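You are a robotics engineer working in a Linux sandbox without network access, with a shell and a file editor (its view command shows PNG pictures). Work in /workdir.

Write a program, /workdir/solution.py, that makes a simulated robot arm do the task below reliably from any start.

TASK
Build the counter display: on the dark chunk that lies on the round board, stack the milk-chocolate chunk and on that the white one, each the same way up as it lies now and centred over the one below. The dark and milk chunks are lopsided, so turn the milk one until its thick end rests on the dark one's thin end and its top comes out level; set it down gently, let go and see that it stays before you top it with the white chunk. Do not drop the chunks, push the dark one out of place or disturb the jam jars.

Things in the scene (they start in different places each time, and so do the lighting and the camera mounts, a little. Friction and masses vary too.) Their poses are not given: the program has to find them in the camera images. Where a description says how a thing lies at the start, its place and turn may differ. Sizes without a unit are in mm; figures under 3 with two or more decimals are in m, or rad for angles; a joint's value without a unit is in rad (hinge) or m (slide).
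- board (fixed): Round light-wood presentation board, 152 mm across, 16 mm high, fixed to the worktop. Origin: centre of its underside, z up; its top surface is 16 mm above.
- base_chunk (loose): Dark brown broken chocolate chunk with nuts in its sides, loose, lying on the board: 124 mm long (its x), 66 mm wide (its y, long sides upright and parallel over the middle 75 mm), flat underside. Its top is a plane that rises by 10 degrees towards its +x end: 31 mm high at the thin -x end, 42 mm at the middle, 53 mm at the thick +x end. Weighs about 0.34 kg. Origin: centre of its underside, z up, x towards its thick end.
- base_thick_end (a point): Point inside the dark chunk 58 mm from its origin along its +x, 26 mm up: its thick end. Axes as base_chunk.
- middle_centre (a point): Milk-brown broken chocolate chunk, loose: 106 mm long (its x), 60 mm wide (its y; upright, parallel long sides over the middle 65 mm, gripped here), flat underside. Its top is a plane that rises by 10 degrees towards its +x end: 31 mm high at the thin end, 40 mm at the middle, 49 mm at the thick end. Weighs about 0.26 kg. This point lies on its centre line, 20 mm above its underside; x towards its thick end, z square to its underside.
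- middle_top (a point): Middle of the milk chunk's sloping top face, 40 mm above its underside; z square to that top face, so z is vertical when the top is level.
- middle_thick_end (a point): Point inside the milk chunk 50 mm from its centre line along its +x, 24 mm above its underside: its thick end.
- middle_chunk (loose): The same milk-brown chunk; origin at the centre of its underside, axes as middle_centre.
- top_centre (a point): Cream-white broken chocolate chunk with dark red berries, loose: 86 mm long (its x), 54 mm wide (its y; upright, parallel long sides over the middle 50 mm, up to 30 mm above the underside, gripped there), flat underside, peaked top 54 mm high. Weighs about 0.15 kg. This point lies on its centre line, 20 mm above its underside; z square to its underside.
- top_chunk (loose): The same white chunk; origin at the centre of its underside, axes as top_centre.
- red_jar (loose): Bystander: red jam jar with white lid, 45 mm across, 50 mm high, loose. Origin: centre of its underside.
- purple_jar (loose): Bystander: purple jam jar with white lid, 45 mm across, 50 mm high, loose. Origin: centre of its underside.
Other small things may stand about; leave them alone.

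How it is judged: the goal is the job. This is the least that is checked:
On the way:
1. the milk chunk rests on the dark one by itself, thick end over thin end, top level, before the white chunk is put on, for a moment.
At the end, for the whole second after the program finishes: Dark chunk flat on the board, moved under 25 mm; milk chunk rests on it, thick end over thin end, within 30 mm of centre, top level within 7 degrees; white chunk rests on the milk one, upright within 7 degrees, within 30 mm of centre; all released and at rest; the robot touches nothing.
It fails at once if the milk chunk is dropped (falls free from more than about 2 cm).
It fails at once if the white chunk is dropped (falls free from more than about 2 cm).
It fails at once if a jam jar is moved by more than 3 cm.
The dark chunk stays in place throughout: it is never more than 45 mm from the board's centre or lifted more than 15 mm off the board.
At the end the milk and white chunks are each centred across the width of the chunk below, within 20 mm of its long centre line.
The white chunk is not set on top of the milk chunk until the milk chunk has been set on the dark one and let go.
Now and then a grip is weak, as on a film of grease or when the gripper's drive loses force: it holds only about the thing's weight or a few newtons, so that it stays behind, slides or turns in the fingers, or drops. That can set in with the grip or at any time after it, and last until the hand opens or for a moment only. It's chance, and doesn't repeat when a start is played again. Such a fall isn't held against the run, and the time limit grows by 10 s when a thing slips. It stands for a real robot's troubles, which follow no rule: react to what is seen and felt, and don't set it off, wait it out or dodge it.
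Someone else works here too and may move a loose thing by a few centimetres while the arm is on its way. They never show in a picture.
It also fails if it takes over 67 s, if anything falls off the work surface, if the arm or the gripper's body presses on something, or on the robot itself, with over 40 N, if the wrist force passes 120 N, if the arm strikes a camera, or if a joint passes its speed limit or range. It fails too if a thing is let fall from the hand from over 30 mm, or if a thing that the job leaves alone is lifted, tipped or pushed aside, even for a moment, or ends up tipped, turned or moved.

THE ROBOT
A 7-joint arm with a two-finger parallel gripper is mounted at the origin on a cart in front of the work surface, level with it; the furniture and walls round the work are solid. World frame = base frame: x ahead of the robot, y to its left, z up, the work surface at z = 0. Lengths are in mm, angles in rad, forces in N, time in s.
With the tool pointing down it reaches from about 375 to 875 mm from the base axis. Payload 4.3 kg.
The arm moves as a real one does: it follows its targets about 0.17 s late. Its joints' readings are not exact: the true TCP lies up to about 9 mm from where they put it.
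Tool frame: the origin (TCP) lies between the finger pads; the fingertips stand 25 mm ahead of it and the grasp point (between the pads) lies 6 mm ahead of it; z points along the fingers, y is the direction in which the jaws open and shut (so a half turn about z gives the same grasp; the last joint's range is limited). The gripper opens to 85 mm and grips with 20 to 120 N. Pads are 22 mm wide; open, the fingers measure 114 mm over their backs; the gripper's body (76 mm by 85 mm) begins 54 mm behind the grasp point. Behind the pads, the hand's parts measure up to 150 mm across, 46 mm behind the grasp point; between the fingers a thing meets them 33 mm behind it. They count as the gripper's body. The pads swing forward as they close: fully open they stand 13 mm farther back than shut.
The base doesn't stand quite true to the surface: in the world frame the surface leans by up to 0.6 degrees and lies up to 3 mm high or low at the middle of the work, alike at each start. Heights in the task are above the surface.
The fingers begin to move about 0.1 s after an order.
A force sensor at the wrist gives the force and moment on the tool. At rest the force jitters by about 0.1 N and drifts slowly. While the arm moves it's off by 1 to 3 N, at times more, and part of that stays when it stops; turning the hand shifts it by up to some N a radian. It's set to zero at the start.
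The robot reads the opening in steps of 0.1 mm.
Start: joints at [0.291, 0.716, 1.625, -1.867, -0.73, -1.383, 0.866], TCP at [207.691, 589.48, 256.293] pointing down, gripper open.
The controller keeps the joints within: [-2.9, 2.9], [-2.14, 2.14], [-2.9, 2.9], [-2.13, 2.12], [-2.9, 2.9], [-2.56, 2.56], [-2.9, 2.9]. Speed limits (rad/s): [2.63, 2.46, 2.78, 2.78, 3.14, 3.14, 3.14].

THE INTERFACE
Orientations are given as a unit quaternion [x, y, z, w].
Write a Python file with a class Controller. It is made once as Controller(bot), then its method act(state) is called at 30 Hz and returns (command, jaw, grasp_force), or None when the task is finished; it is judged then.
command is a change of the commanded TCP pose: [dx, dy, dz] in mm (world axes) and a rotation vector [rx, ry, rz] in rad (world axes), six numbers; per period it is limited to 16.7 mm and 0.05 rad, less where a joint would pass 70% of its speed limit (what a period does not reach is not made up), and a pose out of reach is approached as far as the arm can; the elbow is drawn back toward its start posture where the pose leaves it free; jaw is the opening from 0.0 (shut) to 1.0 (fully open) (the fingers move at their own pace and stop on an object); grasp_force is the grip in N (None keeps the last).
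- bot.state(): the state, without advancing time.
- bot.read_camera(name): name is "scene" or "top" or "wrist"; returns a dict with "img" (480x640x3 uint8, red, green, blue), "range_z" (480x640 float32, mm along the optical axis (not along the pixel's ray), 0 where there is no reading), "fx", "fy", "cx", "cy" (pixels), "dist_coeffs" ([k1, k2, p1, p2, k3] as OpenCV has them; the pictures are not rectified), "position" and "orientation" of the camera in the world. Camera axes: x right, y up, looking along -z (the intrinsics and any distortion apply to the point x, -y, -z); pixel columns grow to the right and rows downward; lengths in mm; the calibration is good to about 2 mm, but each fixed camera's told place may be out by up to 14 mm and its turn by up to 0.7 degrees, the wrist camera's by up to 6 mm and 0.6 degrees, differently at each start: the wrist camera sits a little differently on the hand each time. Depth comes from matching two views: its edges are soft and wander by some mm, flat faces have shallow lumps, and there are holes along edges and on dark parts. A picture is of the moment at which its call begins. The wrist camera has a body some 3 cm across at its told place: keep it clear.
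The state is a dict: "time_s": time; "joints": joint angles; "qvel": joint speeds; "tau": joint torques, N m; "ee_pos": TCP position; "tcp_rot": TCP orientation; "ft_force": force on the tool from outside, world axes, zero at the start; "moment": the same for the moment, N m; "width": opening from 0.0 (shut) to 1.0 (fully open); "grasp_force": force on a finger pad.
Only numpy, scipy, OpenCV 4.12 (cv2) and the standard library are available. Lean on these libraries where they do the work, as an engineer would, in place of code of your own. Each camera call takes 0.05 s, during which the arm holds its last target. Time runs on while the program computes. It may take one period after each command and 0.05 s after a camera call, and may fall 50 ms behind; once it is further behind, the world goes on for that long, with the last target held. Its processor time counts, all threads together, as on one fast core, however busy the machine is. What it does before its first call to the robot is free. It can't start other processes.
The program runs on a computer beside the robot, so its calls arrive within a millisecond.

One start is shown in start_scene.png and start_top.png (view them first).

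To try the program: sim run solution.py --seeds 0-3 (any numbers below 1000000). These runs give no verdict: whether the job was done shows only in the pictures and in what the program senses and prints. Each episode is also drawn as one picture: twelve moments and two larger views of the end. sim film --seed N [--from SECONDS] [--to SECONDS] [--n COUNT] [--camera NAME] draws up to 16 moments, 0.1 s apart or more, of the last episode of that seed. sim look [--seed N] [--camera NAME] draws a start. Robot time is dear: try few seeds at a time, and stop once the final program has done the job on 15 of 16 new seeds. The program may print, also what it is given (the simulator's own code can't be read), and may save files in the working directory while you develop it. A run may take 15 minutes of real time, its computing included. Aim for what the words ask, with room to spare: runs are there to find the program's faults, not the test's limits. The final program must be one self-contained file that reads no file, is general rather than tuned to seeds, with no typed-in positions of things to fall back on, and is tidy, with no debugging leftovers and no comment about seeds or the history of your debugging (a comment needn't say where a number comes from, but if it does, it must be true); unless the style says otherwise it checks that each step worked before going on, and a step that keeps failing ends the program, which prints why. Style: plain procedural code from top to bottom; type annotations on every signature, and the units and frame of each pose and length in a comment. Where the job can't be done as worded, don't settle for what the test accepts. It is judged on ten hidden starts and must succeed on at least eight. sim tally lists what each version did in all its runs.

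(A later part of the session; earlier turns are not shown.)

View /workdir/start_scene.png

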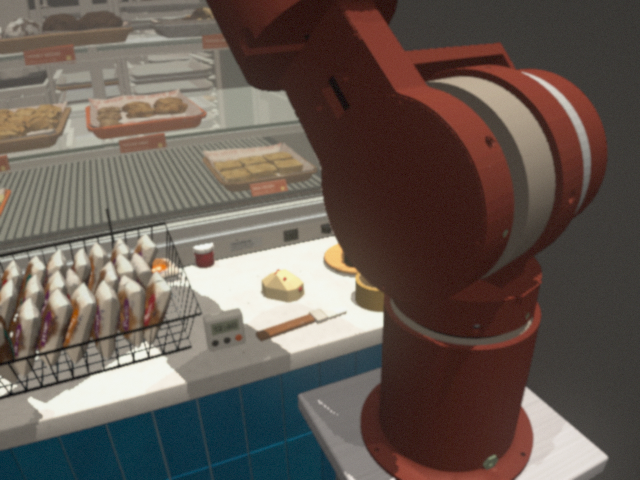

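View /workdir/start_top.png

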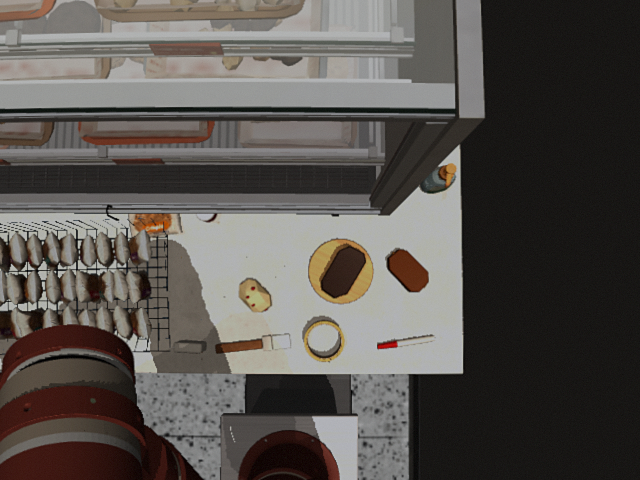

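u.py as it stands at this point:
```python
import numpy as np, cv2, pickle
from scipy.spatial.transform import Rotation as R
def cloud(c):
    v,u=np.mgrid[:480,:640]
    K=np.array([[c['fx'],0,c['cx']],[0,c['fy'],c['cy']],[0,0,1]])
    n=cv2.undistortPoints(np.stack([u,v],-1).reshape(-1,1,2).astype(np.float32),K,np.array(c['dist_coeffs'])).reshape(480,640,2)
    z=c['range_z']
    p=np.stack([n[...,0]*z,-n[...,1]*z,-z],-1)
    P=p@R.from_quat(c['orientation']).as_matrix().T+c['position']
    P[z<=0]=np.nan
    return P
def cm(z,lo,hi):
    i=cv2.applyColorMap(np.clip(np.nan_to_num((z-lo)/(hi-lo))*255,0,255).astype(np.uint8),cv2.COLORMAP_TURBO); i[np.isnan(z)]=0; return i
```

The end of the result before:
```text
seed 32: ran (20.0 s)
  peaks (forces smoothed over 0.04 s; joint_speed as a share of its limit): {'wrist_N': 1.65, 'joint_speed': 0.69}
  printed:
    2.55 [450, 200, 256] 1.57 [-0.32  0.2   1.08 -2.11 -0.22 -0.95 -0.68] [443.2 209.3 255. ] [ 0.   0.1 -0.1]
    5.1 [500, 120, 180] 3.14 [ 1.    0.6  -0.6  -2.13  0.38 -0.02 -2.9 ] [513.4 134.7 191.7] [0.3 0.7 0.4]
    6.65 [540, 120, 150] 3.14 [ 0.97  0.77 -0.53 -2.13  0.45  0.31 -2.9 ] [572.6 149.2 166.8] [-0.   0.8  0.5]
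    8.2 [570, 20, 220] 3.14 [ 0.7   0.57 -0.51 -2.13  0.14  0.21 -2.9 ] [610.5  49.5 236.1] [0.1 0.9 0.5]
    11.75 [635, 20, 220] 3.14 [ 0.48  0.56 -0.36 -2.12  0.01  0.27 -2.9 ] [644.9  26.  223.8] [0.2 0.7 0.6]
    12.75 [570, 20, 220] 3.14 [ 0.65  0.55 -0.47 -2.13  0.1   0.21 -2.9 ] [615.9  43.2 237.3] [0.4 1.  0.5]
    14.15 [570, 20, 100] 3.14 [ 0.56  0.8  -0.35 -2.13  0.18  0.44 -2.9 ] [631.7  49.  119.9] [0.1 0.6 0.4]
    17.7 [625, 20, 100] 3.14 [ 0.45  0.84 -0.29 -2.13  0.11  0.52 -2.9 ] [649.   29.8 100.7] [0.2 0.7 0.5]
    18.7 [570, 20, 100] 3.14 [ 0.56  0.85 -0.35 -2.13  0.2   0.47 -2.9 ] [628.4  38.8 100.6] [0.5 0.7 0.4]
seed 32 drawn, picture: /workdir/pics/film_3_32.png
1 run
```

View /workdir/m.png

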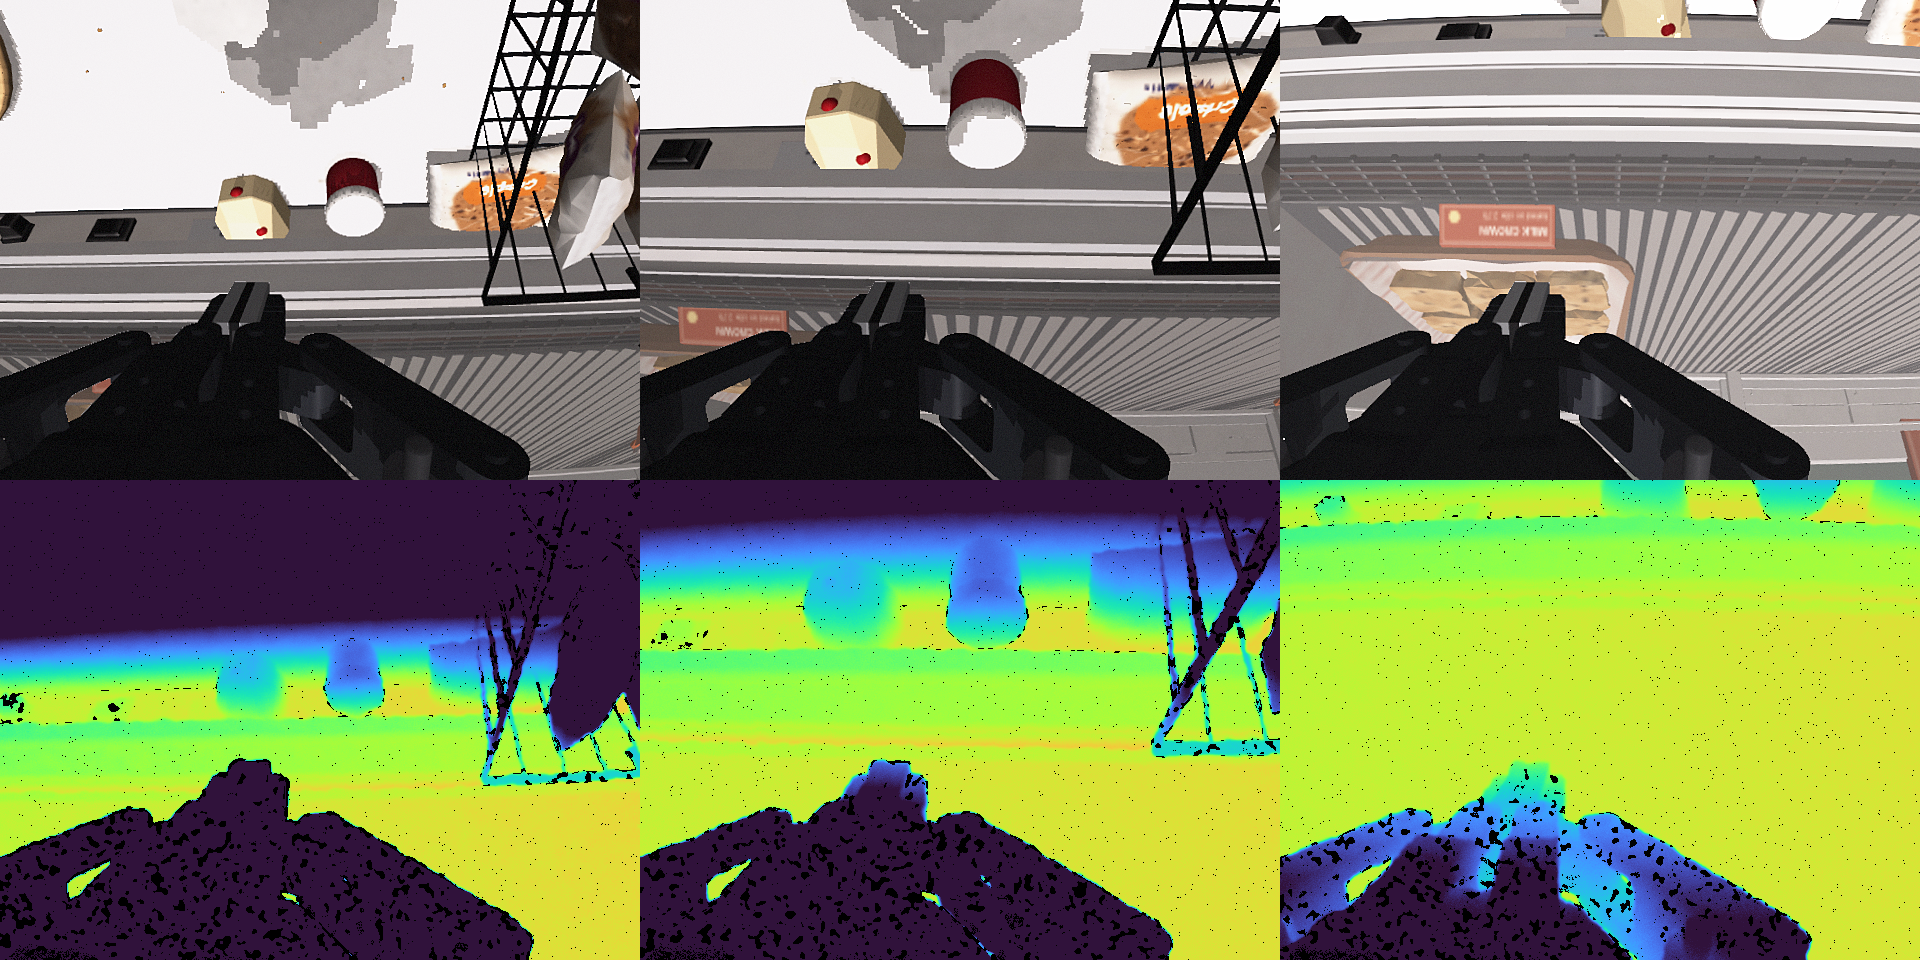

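```bash
cd /workdir; cat > a1.py <<'E'
from u import *
AX=np.array([[0,0,1],[0,1,0],[0,0,1],[0,-1,0],[0,0,1],[0,-1,0],[0,0,1.]])
OFF=np.array([[0,0,0],[0,0,364.65],[0,110.5,0],[0,0,492.11],[0,-90,0],[0,0,391.26],[0,-69.2,0]])
def jac(q):
    r=R.identity();p=np.zeros(3);ps=[];ax=[]
    for i in range(7):
        p=p+r.apply(OFF[i]);r=r*R.from_rotvec(q[i]*AX[i]);ps.append(p);ax.append(r.apply(AX[i]))
    t=p+r.apply([0,0,347.86]);ax=np.array(ax)
    return np.vstack([np.cross(ax,t-np.array(ps)).T/1000,ax.T])
log,sh=pickle.load(open('d/p1.pkl','rb'));q0=log[0]['joints']
for s in sh:
    q=s['st']['joints'];n=np.linalg.svd(jac(q))[2][-1];n*=np.sign(n[0]);print(n.round(2),(q0-q).round(2),round(n@(q0-q),3),round(n@s['st']['qvel'],3))
for s in log[::12]:
    q=s['joints'];n=np.linalg.svd(jac(q))[2][-1];n*=np.sign(n[0]);print(round(s['time_s'],2),q.round(2),round(n@(q0-q),3),round(n@s['qvel'],3),(s['cmd']-s['ee_pos']).round(1))
for s in log[-48:-20]: print(round(s['time_s'],2),round(s['width'],3),s['grasp_force'],end='; ')
for f in('p1','p2'):
  s=pickle.load(open(f'd/{f}.pkl','rb'))[1][1];Rt=R.from_quat(s['st']['tcp_rot']);print(Rt.inv().apply(s['wrist']['position']-s['st']['ee_pos']),(Rt.inv()*R.from_quat(s['wrist']['orientation'])).as_rotvec())
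# chunk shapes
rows=[]
for name,c,yaw,ids in(('dark',(540,-85),-.85,(1,5)),('milk',(518,110),-1.35,(0,6,7)),('white',(475,-245),0,(3,4,2))):
  for i in ids:
    w=sh[i]['wrist'];C=cloud(w);k=np.isfinite(C[...,0]);k[280:]&=False;P=C[k];col=w['img'][k][:,::-1]
    T=P[(abs(P[:,2]+5)<9)&(P[:,0]>260)][::20];a=np.linalg.lstsq(np.c_[T[:,:2],np.ones(len(T))],T[:,2],rcond=None)[0]
    for _ in range(3):
        T=T[abs(np.c_[T[:,:2],np.ones(len(T))]@a-T[:,2])<2.5];a=np.linalg.lstsq(np.c_[T[:,:2],np.ones(len(T))],T[:,2],rcond=None)[0]
    print(name,i,a[:2].round(4),round(a@[*c,1],1))
    P[:,2]-=P[:,:2]@a[:2]+a[2]
    L=R.from_euler('z',-yaw).apply(P-[*c,0]);m=(abs(L[:,0])<75)&(abs(L[:,1])<50)&(L[:,2]<90)&(L[:,2]>-5);L=L[m];col=col[m];o=np.argsort(L[:,2]);L=L[o];col=np.clip(col[o]*1.5,0,255)
    A=np.full((300,1200,3),90,np.uint8)
    for x,y in(((L[:,0]+75)*3,(50-L[:,1])*3),((L[:,0]+75)*3+450,280-L[:,2]*3),((L[:,1]+50)*3+900,280-L[:,2]*3)):
        for d in((0,0),(0,1),(1,0),(1,1)): A[np.clip(y.astype(int)+d[0],0,299),np.clip(x.astype(int)+d[1],0,1199)]=col
    rows.append(A)
cv2.imwrite('m.png',np.hstack([np.vstack(rows[:4]),np.vstack(rows[4:])]))
E
python a1.py
```

View /workdir/m.png

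```text
[ 0.62  0.11 -0.74  0.17  0.03 -0.02 -0.15] [ 0.27  0.57  0.95  0.25 -0.62 -0.47  0.12] -0.465 0.009
[ 0.61  0.15 -0.71  0.19  0.15 -0.02 -0.19] [ 0.5   0.51  1.44  0.16 -0.68 -0.47 -0.68] -0.584 -0.003
[ 0.53  0.17 -0.66  0.2   0.31 -0.03 -0.32] [ 0.35  0.38  1.63  0.17 -0.74 -0.62 -1.65] -0.48 0.001
[ 0.53  0.09 -0.69  0.21  0.29  0.01 -0.32] [ 1.    0.32  1.21  0.06 -0.52 -0.53 -0.51] -0.249 -0.201
[ 0.54  0.   -0.72  0.19  0.22  0.05 -0.33] [ 1.31  0.35  0.8   0.18 -0.37 -0.51  0.87] -0.229 0.001
[ 0.57  0.08 -0.72  0.19  0.18  0.   -0.28] [ 0.82  0.43  1.03  0.26 -0.5  -0.59  2.24] -0.903 0.007
[ 0.52  0.15 -0.62  0.21  0.39 -0.   -0.38] [-0.14  0.4   1.56  0.26 -0.51 -0.85  1.78] -1.781 -0.001
[ 0.53  0.13 -0.67  0.21  0.31 -0.01 -0.34] [ 0.53  0.35  1.39  0.17 -0.6  -0.64  3.11] -1.795 -0.005
[ 0.53  0.13 -0.67  0.21  0.31 -0.01 -0.34] [ 0.53  0.35  1.39  0.17 -0.6  -0.64  3.11] -1.793 0.0
0.0 [ 0.29  0.72  1.62 -1.87 -0.73 -1.38  0.87] 0.0 0.001 [0. 0. 0.]
0.4 [ 0.25  0.69  1.64 -1.9  -0.71 -1.35  0.9 ] 0.001 -0.003 [ 13.3 -25.7  -0.1]
0.8 [ 0.02  0.55  1.7  -2.06 -0.58 -1.22  1.03] 0.004 0.167 [ 20.9 -42.8  -0.7]
1.2 [ 0.02  0.2   1.22 -2.13 -0.25 -0.97  0.81] -0.184 1.869 [ 18.1 -44.3  -3. ]
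1.6 [ 0.11  0.15  0.79 -2.13 -0.13 -0.92  0.73] -0.441 0.359 [ 19.2 -38.7  -0.5]
2.0 [ 0.03  0.14  0.68 -2.13 -0.12 -0.91  0.74] -0.458 0.011 [  8.2 -11.3   0.3]
2.4 [ 0.02  0.15  0.67 -2.12 -0.11 -0.91  0.74] -0.464 0.006 [ 2.9 -5.5  0.1]
2.95 [ 0.02  0.15  0.65 -2.12 -0.11 -0.91  0.76] -0.474 0.131 [  3.5 -16.8   0.3]
3.35 [ 0.03  0.14  0.52 -2.12 -0.09 -0.9   0.88] -0.55 0.22 [  5.3 -32.8   1. ]
3.75 [-0.03  0.14  0.39 -2.12 -0.07 -0.9   1.1 ] -0.574 -0.009 [  7.1 -39.4   0.7]
4.15 [-0.12  0.16  0.27 -2.08 -0.05 -0.9   1.33] -0.581 0.001 [  4.7 -33.7  -0.7]
4.55 [-0.19  0.2   0.19 -2.04 -0.05 -0.9   1.5 ] -0.588 -0.001 [  1.6 -17.1  -0.5]
4.95 [-0.21  0.21  0.18 -2.03 -0.05 -0.91  1.54] -0.584 -0.002 [ 2.3 -5.7  0. ]
5.5 [-0.21  0.21  0.18 -2.03 -0.05 -0.91  1.55] -0.583 -0.008 [ 2.4 -5.  -1.6]
5.9 [-0.2   0.22  0.16 -2.03 -0.04 -0.9   1.68] -0.582 0.009 [ 1.9 -2.6 -6.3]
6.3 [-0.16  0.25  0.12 -2.03 -0.04 -0.86  1.93] -0.573 0.007 [-0.2 -2.6 -8.8]
6.7 [-0.12  0.29  0.06 -2.03 -0.02 -0.82  2.21] -0.543 0.004 [-0.1 -2.6 -8. ]
7.1 [-0.08  0.32  0.01 -2.03 -0.   -0.78  2.44] -0.502 0.003 [-0.1 -2.7 -5.1]
7.5 [-0.06  0.33 -0.01 -2.04  0.   -0.77  2.51] -0.481 -0.006 [ 2.2 -4.4 -0.4]
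8.05 [-0.06  0.33 -0.01 -2.04  0.01 -0.77  2.52] -0.48 0.001 [ 2.9 -6.1  0.1]
8.45 [-0.1   0.34  0.   -2.04  0.   -0.77  2.41] -0.485 -0.012 [  9.7 -19.9   1.9]
8.85 [-0.22  0.35  0.05 -2.01 -0.02 -0.78  2.11] -0.491 -0.003 [ 10.  -26.3   1.9]
9.25 [-0.37  0.38  0.13 -1.96 -0.06 -0.81  1.75] -0.493 -0.104 [  9.8 -26.3   2.1]
9.65 [-0.54  0.4   0.24 -1.92 -0.12 -0.83  1.47] -0.435 -0.262 [  8.  -20.    2.3]
10.05 [-0.65  0.41  0.35 -1.91 -0.18 -0.85  1.35] -0.335 -0.279 [ 4.1 -7.2  1.6]
10.45 [-0.71  0.4   0.42 -1.93 -0.21 -0.86  1.37] -0.249 -0.201 [ 1.6 -5.  -0.1]
11.0 [-0.75  0.39  0.48 -1.95 -0.23 -0.86  1.33] -0.19 -0.137 [ 2.2 -5.6  0.2]
11.4 [-0.82  0.38  0.57 -1.97 -0.27 -0.86  1.06] -0.169 -0.024 [ 2.4 -5.2  0. ]
11.8 [-0.9   0.37  0.67 -2.   -0.3  -0.86  0.65] -0.18 0.001 [ 2.4 -5.2 -0. ]
12.2 [-0.97  0.37  0.76 -2.03 -0.34 -0.87  0.27] -0.203 0.01 [ 2.4 -5.2 -0. ]
12.6 [-1.02  0.37  0.82 -2.05 -0.35 -0.87  0.03] -0.223 0.005 [ 2.5 -5.1 -0. ]
13.0 [-1.02  0.37  0.83 -2.05 -0.36 -0.87 -0.01] -0.229 0.002 [ 2.6 -4.9 -0. ]
13.55 [-1.02  0.37  0.83 -2.05 -0.36 -0.87 -0.03] -0.233 0.028 [3.6 3.8 0.2]
13.95 [-1.    0.34  0.87 -2.09 -0.36 -0.86 -0.24] -0.259 0.297 [ 5.3 15.8 -0.2]
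14.35 [-0.87  0.31  0.8  -2.12 -0.31 -0.83 -0.62] -0.437 0.851 [ 4.  17.3 -0.5]
14.75 [-0.68  0.29  0.68 -2.12 -0.26 -0.81 -1.03] -0.688 0.677 [ 3.8 13.3 -0.5]
15.15 [-0.56  0.29  0.61 -2.12 -0.24 -0.8  -1.31] -0.857 0.296 [ 3.7  3.1 -0.4]
15.55 [-0.53  0.29  0.6  -2.12 -0.23 -0.79 -1.38] -0.901 0.01 [ 3.2 -4.1 -0.1]
16.1 [-0.53  0.29  0.59 -2.12 -0.23 -0.79 -1.38] -0.909 0.102 [2.8 0.7 0.2]
16.5 [-0.38  0.28  0.48 -2.12 -0.19 -0.75 -1.36] -1.061 0.645 [ 2.9 16.   0.6]
16.9 [-0.1   0.28  0.29 -2.12 -0.15 -0.68 -1.29] -1.358 0.68 [ 2.5 22.4 -0.4]
17.3 [ 0.19  0.29  0.14 -2.12 -0.14 -0.6  -1.15] -1.633 0.376 [ 3.  18.6 -1.7]
17.7 [ 0.38  0.31  0.07 -2.12 -0.19 -0.55 -0.99] -1.763 0.057 [ 3.8  7.2 -1.4]
18.1 [ 0.43  0.32  0.06 -2.12 -0.22 -0.54 -0.92] -1.782 -0.012 [ 3.4 -4.6  0.2]
18.65 [ 0.43  0.32  0.06 -2.12 -0.22 -0.54 -0.91] -1.781 0.001 [ 3.  -6.   0.1]
19.05 [ 0.39  0.32  0.06 -2.12 -0.2  -0.54 -1.04] -1.813 0.134 [  1.3 -22.6  -1.1]
19.45 [ 0.22  0.32  0.11 -2.12 -0.15 -0.58 -1.38] -1.817 0.004 [  2.5 -30.4   0.1]
19.85 [ 0.01  0.32  0.17 -2.1  -0.12 -0.64 -1.77] -1.78 -0.004 [  1.7 -29.7  -2.5]
20.25 [-0.16  0.35  0.21 -2.07 -0.12 -0.7  -2.09] -1.789 0.007 [  2.3 -21.2  -0.9]
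20.65 [-0.24  0.37  0.23 -2.04 -0.12 -0.74 -2.23] -1.8 -0.013 [ 2.8 -5.7  0.6]
21.05 [-0.24  0.37  0.24 -2.04 -0.13 -0.74 -2.24] -1.795 -0.005 [ 2.6 -5.6  0.2]
21.6 [-0.24  0.37  0.24 -2.04 -0.13 -0.74 -2.24] -1.793 0.001 [ 2.6 -5.   0.1]
22.0 [-0.24  0.37  0.24 -2.04 -0.13 -0.74 -2.24] -1.793 -0.001 [ 2.6 -5.   0.1]
22.4 [-0.24  0.37  0.24 -2.04 -0.13 -0.74 -2.24] -1.793 0.001 [ 2.6 -5.   0.1]
20.98 1.001 0.0; 21.02 1.001 0.0; 21.05 1.001 0.0; 21.23 1.001 0.0; 21.27 1.001 0.0; 21.3 1.001 0.0; 21.33 0.96 0.0; 21.37 0.909 0.0; 21.4 0.857 0.0; 21.43 0.803 0.0; 21.47 0.748 0.0; 21.5 0.691 0.0; 21.53 0.634 0.0; 21.57 0.574 0.0; 21.6 0.515 0.0; 21.63 0.454 0.0; 21.67 0.392 0.0; 21.7 0.33 0.0; 21.73 0.269 0.0; 21.77 0.206 0.0; 21.8 0.144 0.0; 21.83 0.084 0.0; 21.87 0.025 0.0; 21.9 0.003 0.0; 21.93 0.0 0.0; 21.97 0.0 0.0; 22.0 0.0 0.0; 22.03 0.0 0.0; [  67.46056196   25.45840927 -116.63630577] [2.08150962 2.08242877 0.27416379]
[  67.47210467   25.42768401 -116.63164434] [2.08150999 2.08242319 0.2741641 ]
dark 1 [-0.0017  0.0109] -9.1
dark 5 [-0.0069  0.0057] -9.6
milk 0 [-0.0077  0.0123] -8.1
milk 6 [-0.0045  0.0023] -6.5
milk 7 [-0.004   0.0028] -8.7
white 3 [-0.0024  0.0117] -11.1
white 4 [-0.0064  0.0132] -11.1
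white 2 [-0.0005  0.0056] -9.5
```

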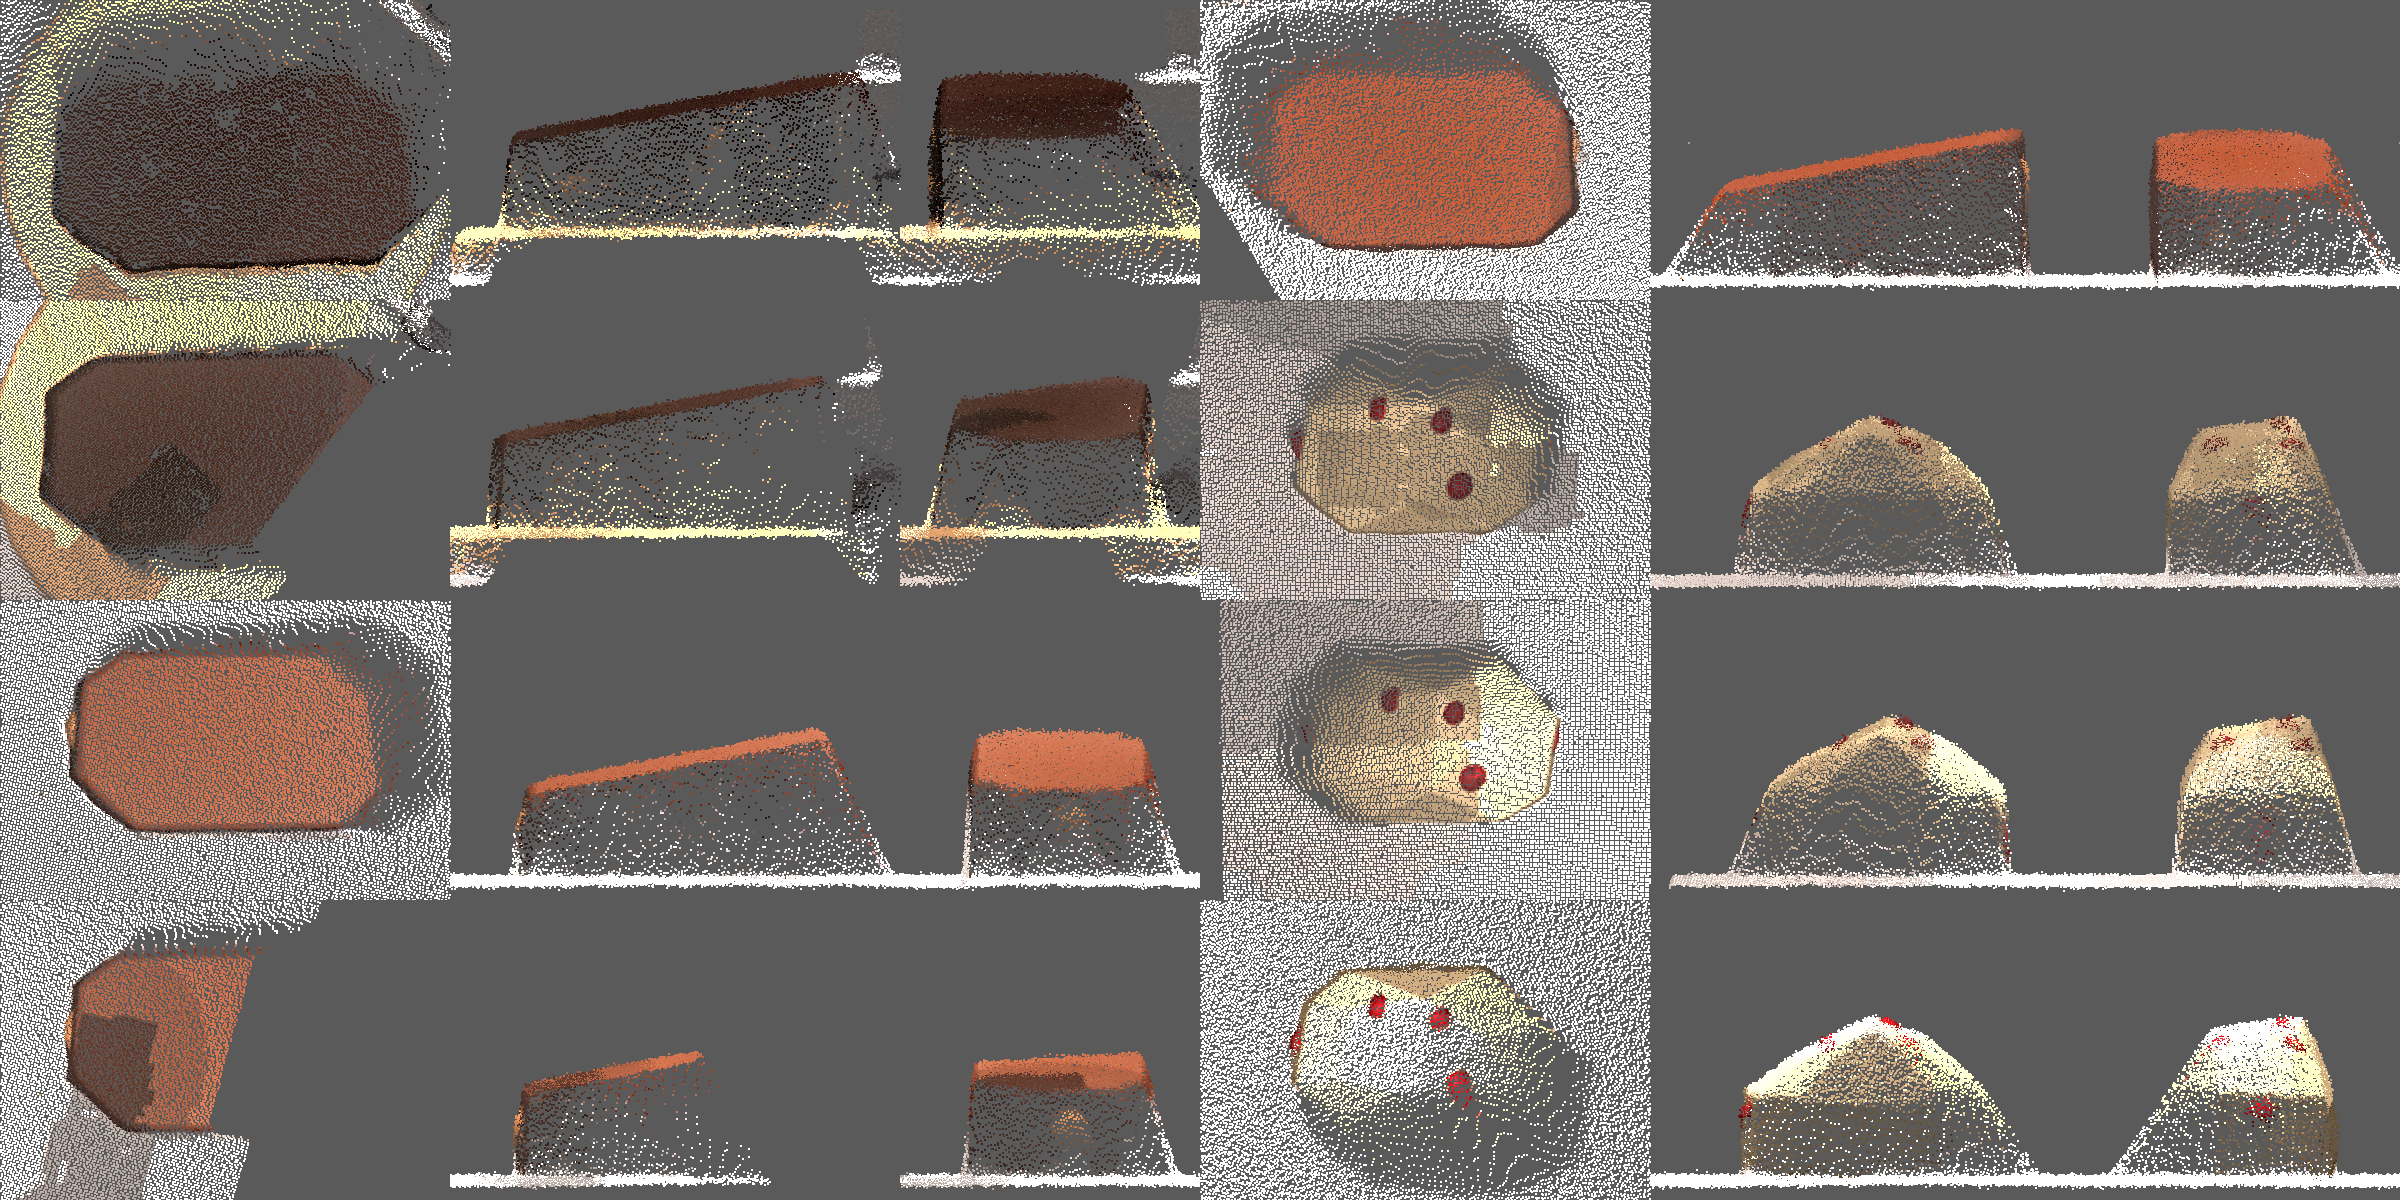

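```bash
cd /workdir; cat > a2.py <<'E'
from u import *
fs=[f.strip() for f in open('l.txt')]+[f.strip() for f in open('l3.txt')]
out=[]
for f in fs[:48]:
    im=cv2.imread(f)[170:390,150:500,::-1].astype(np.float32)
    t=np.median(im[60:180,40:300].reshape(-1,3),0)
    h=cv2.cvtColor(cv2.GaussianBlur(im,(3,3),0)/t,cv2.COLOR_RGB2HSV);H,S,V=h[...,0],h[...,1],h[...,2]
    H=(H+180)%360-180
    o=(im[...,::-1]*.4).astype(np.uint8)
    o[(V<.5)]=(120,0,0)
    o[(H>-5)&(H<27)&(S>.35)&(V>.12)]=(0,0,255)
    o[(H>30)&(H<70)&(S>.17)&(S<.6)&(V>.3)]=(0,255,0)
    out.append(o)
cv2.imwrite('m.png',np.vstack([np.hstack(out[i*6:i*6+6]) for i in range(8)]))
E
python a2.py
```

View /workdir/m.png

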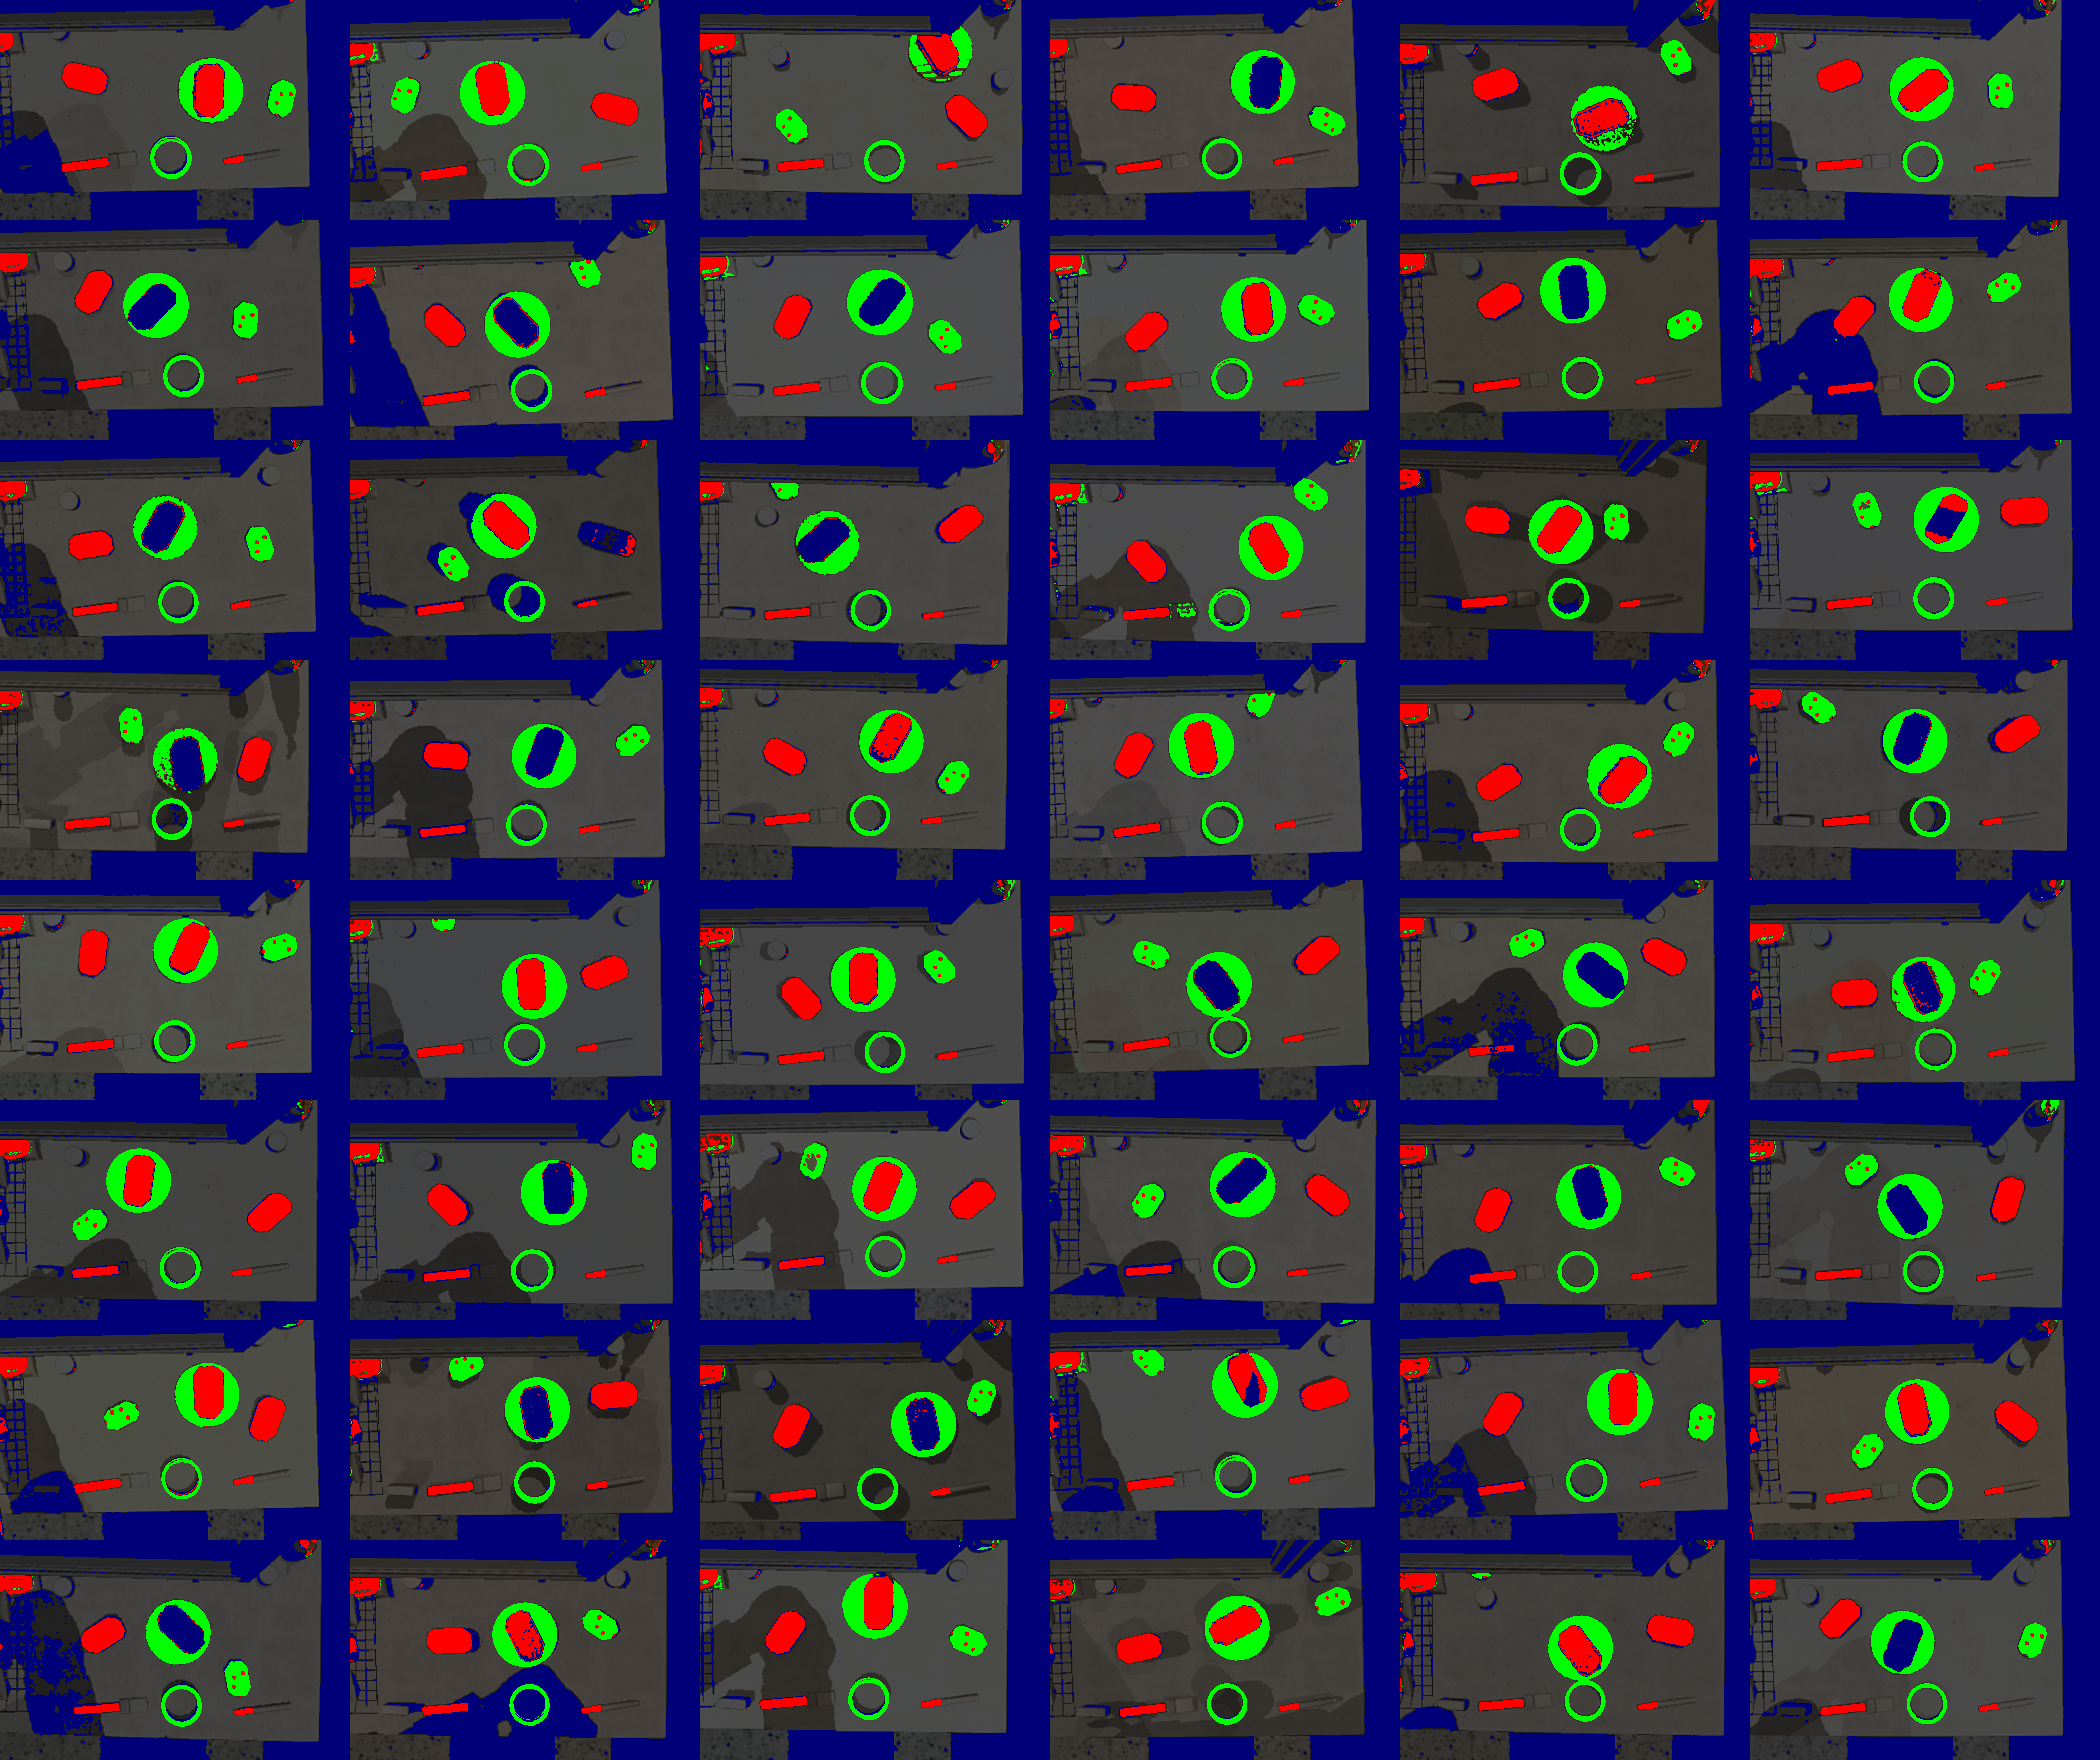

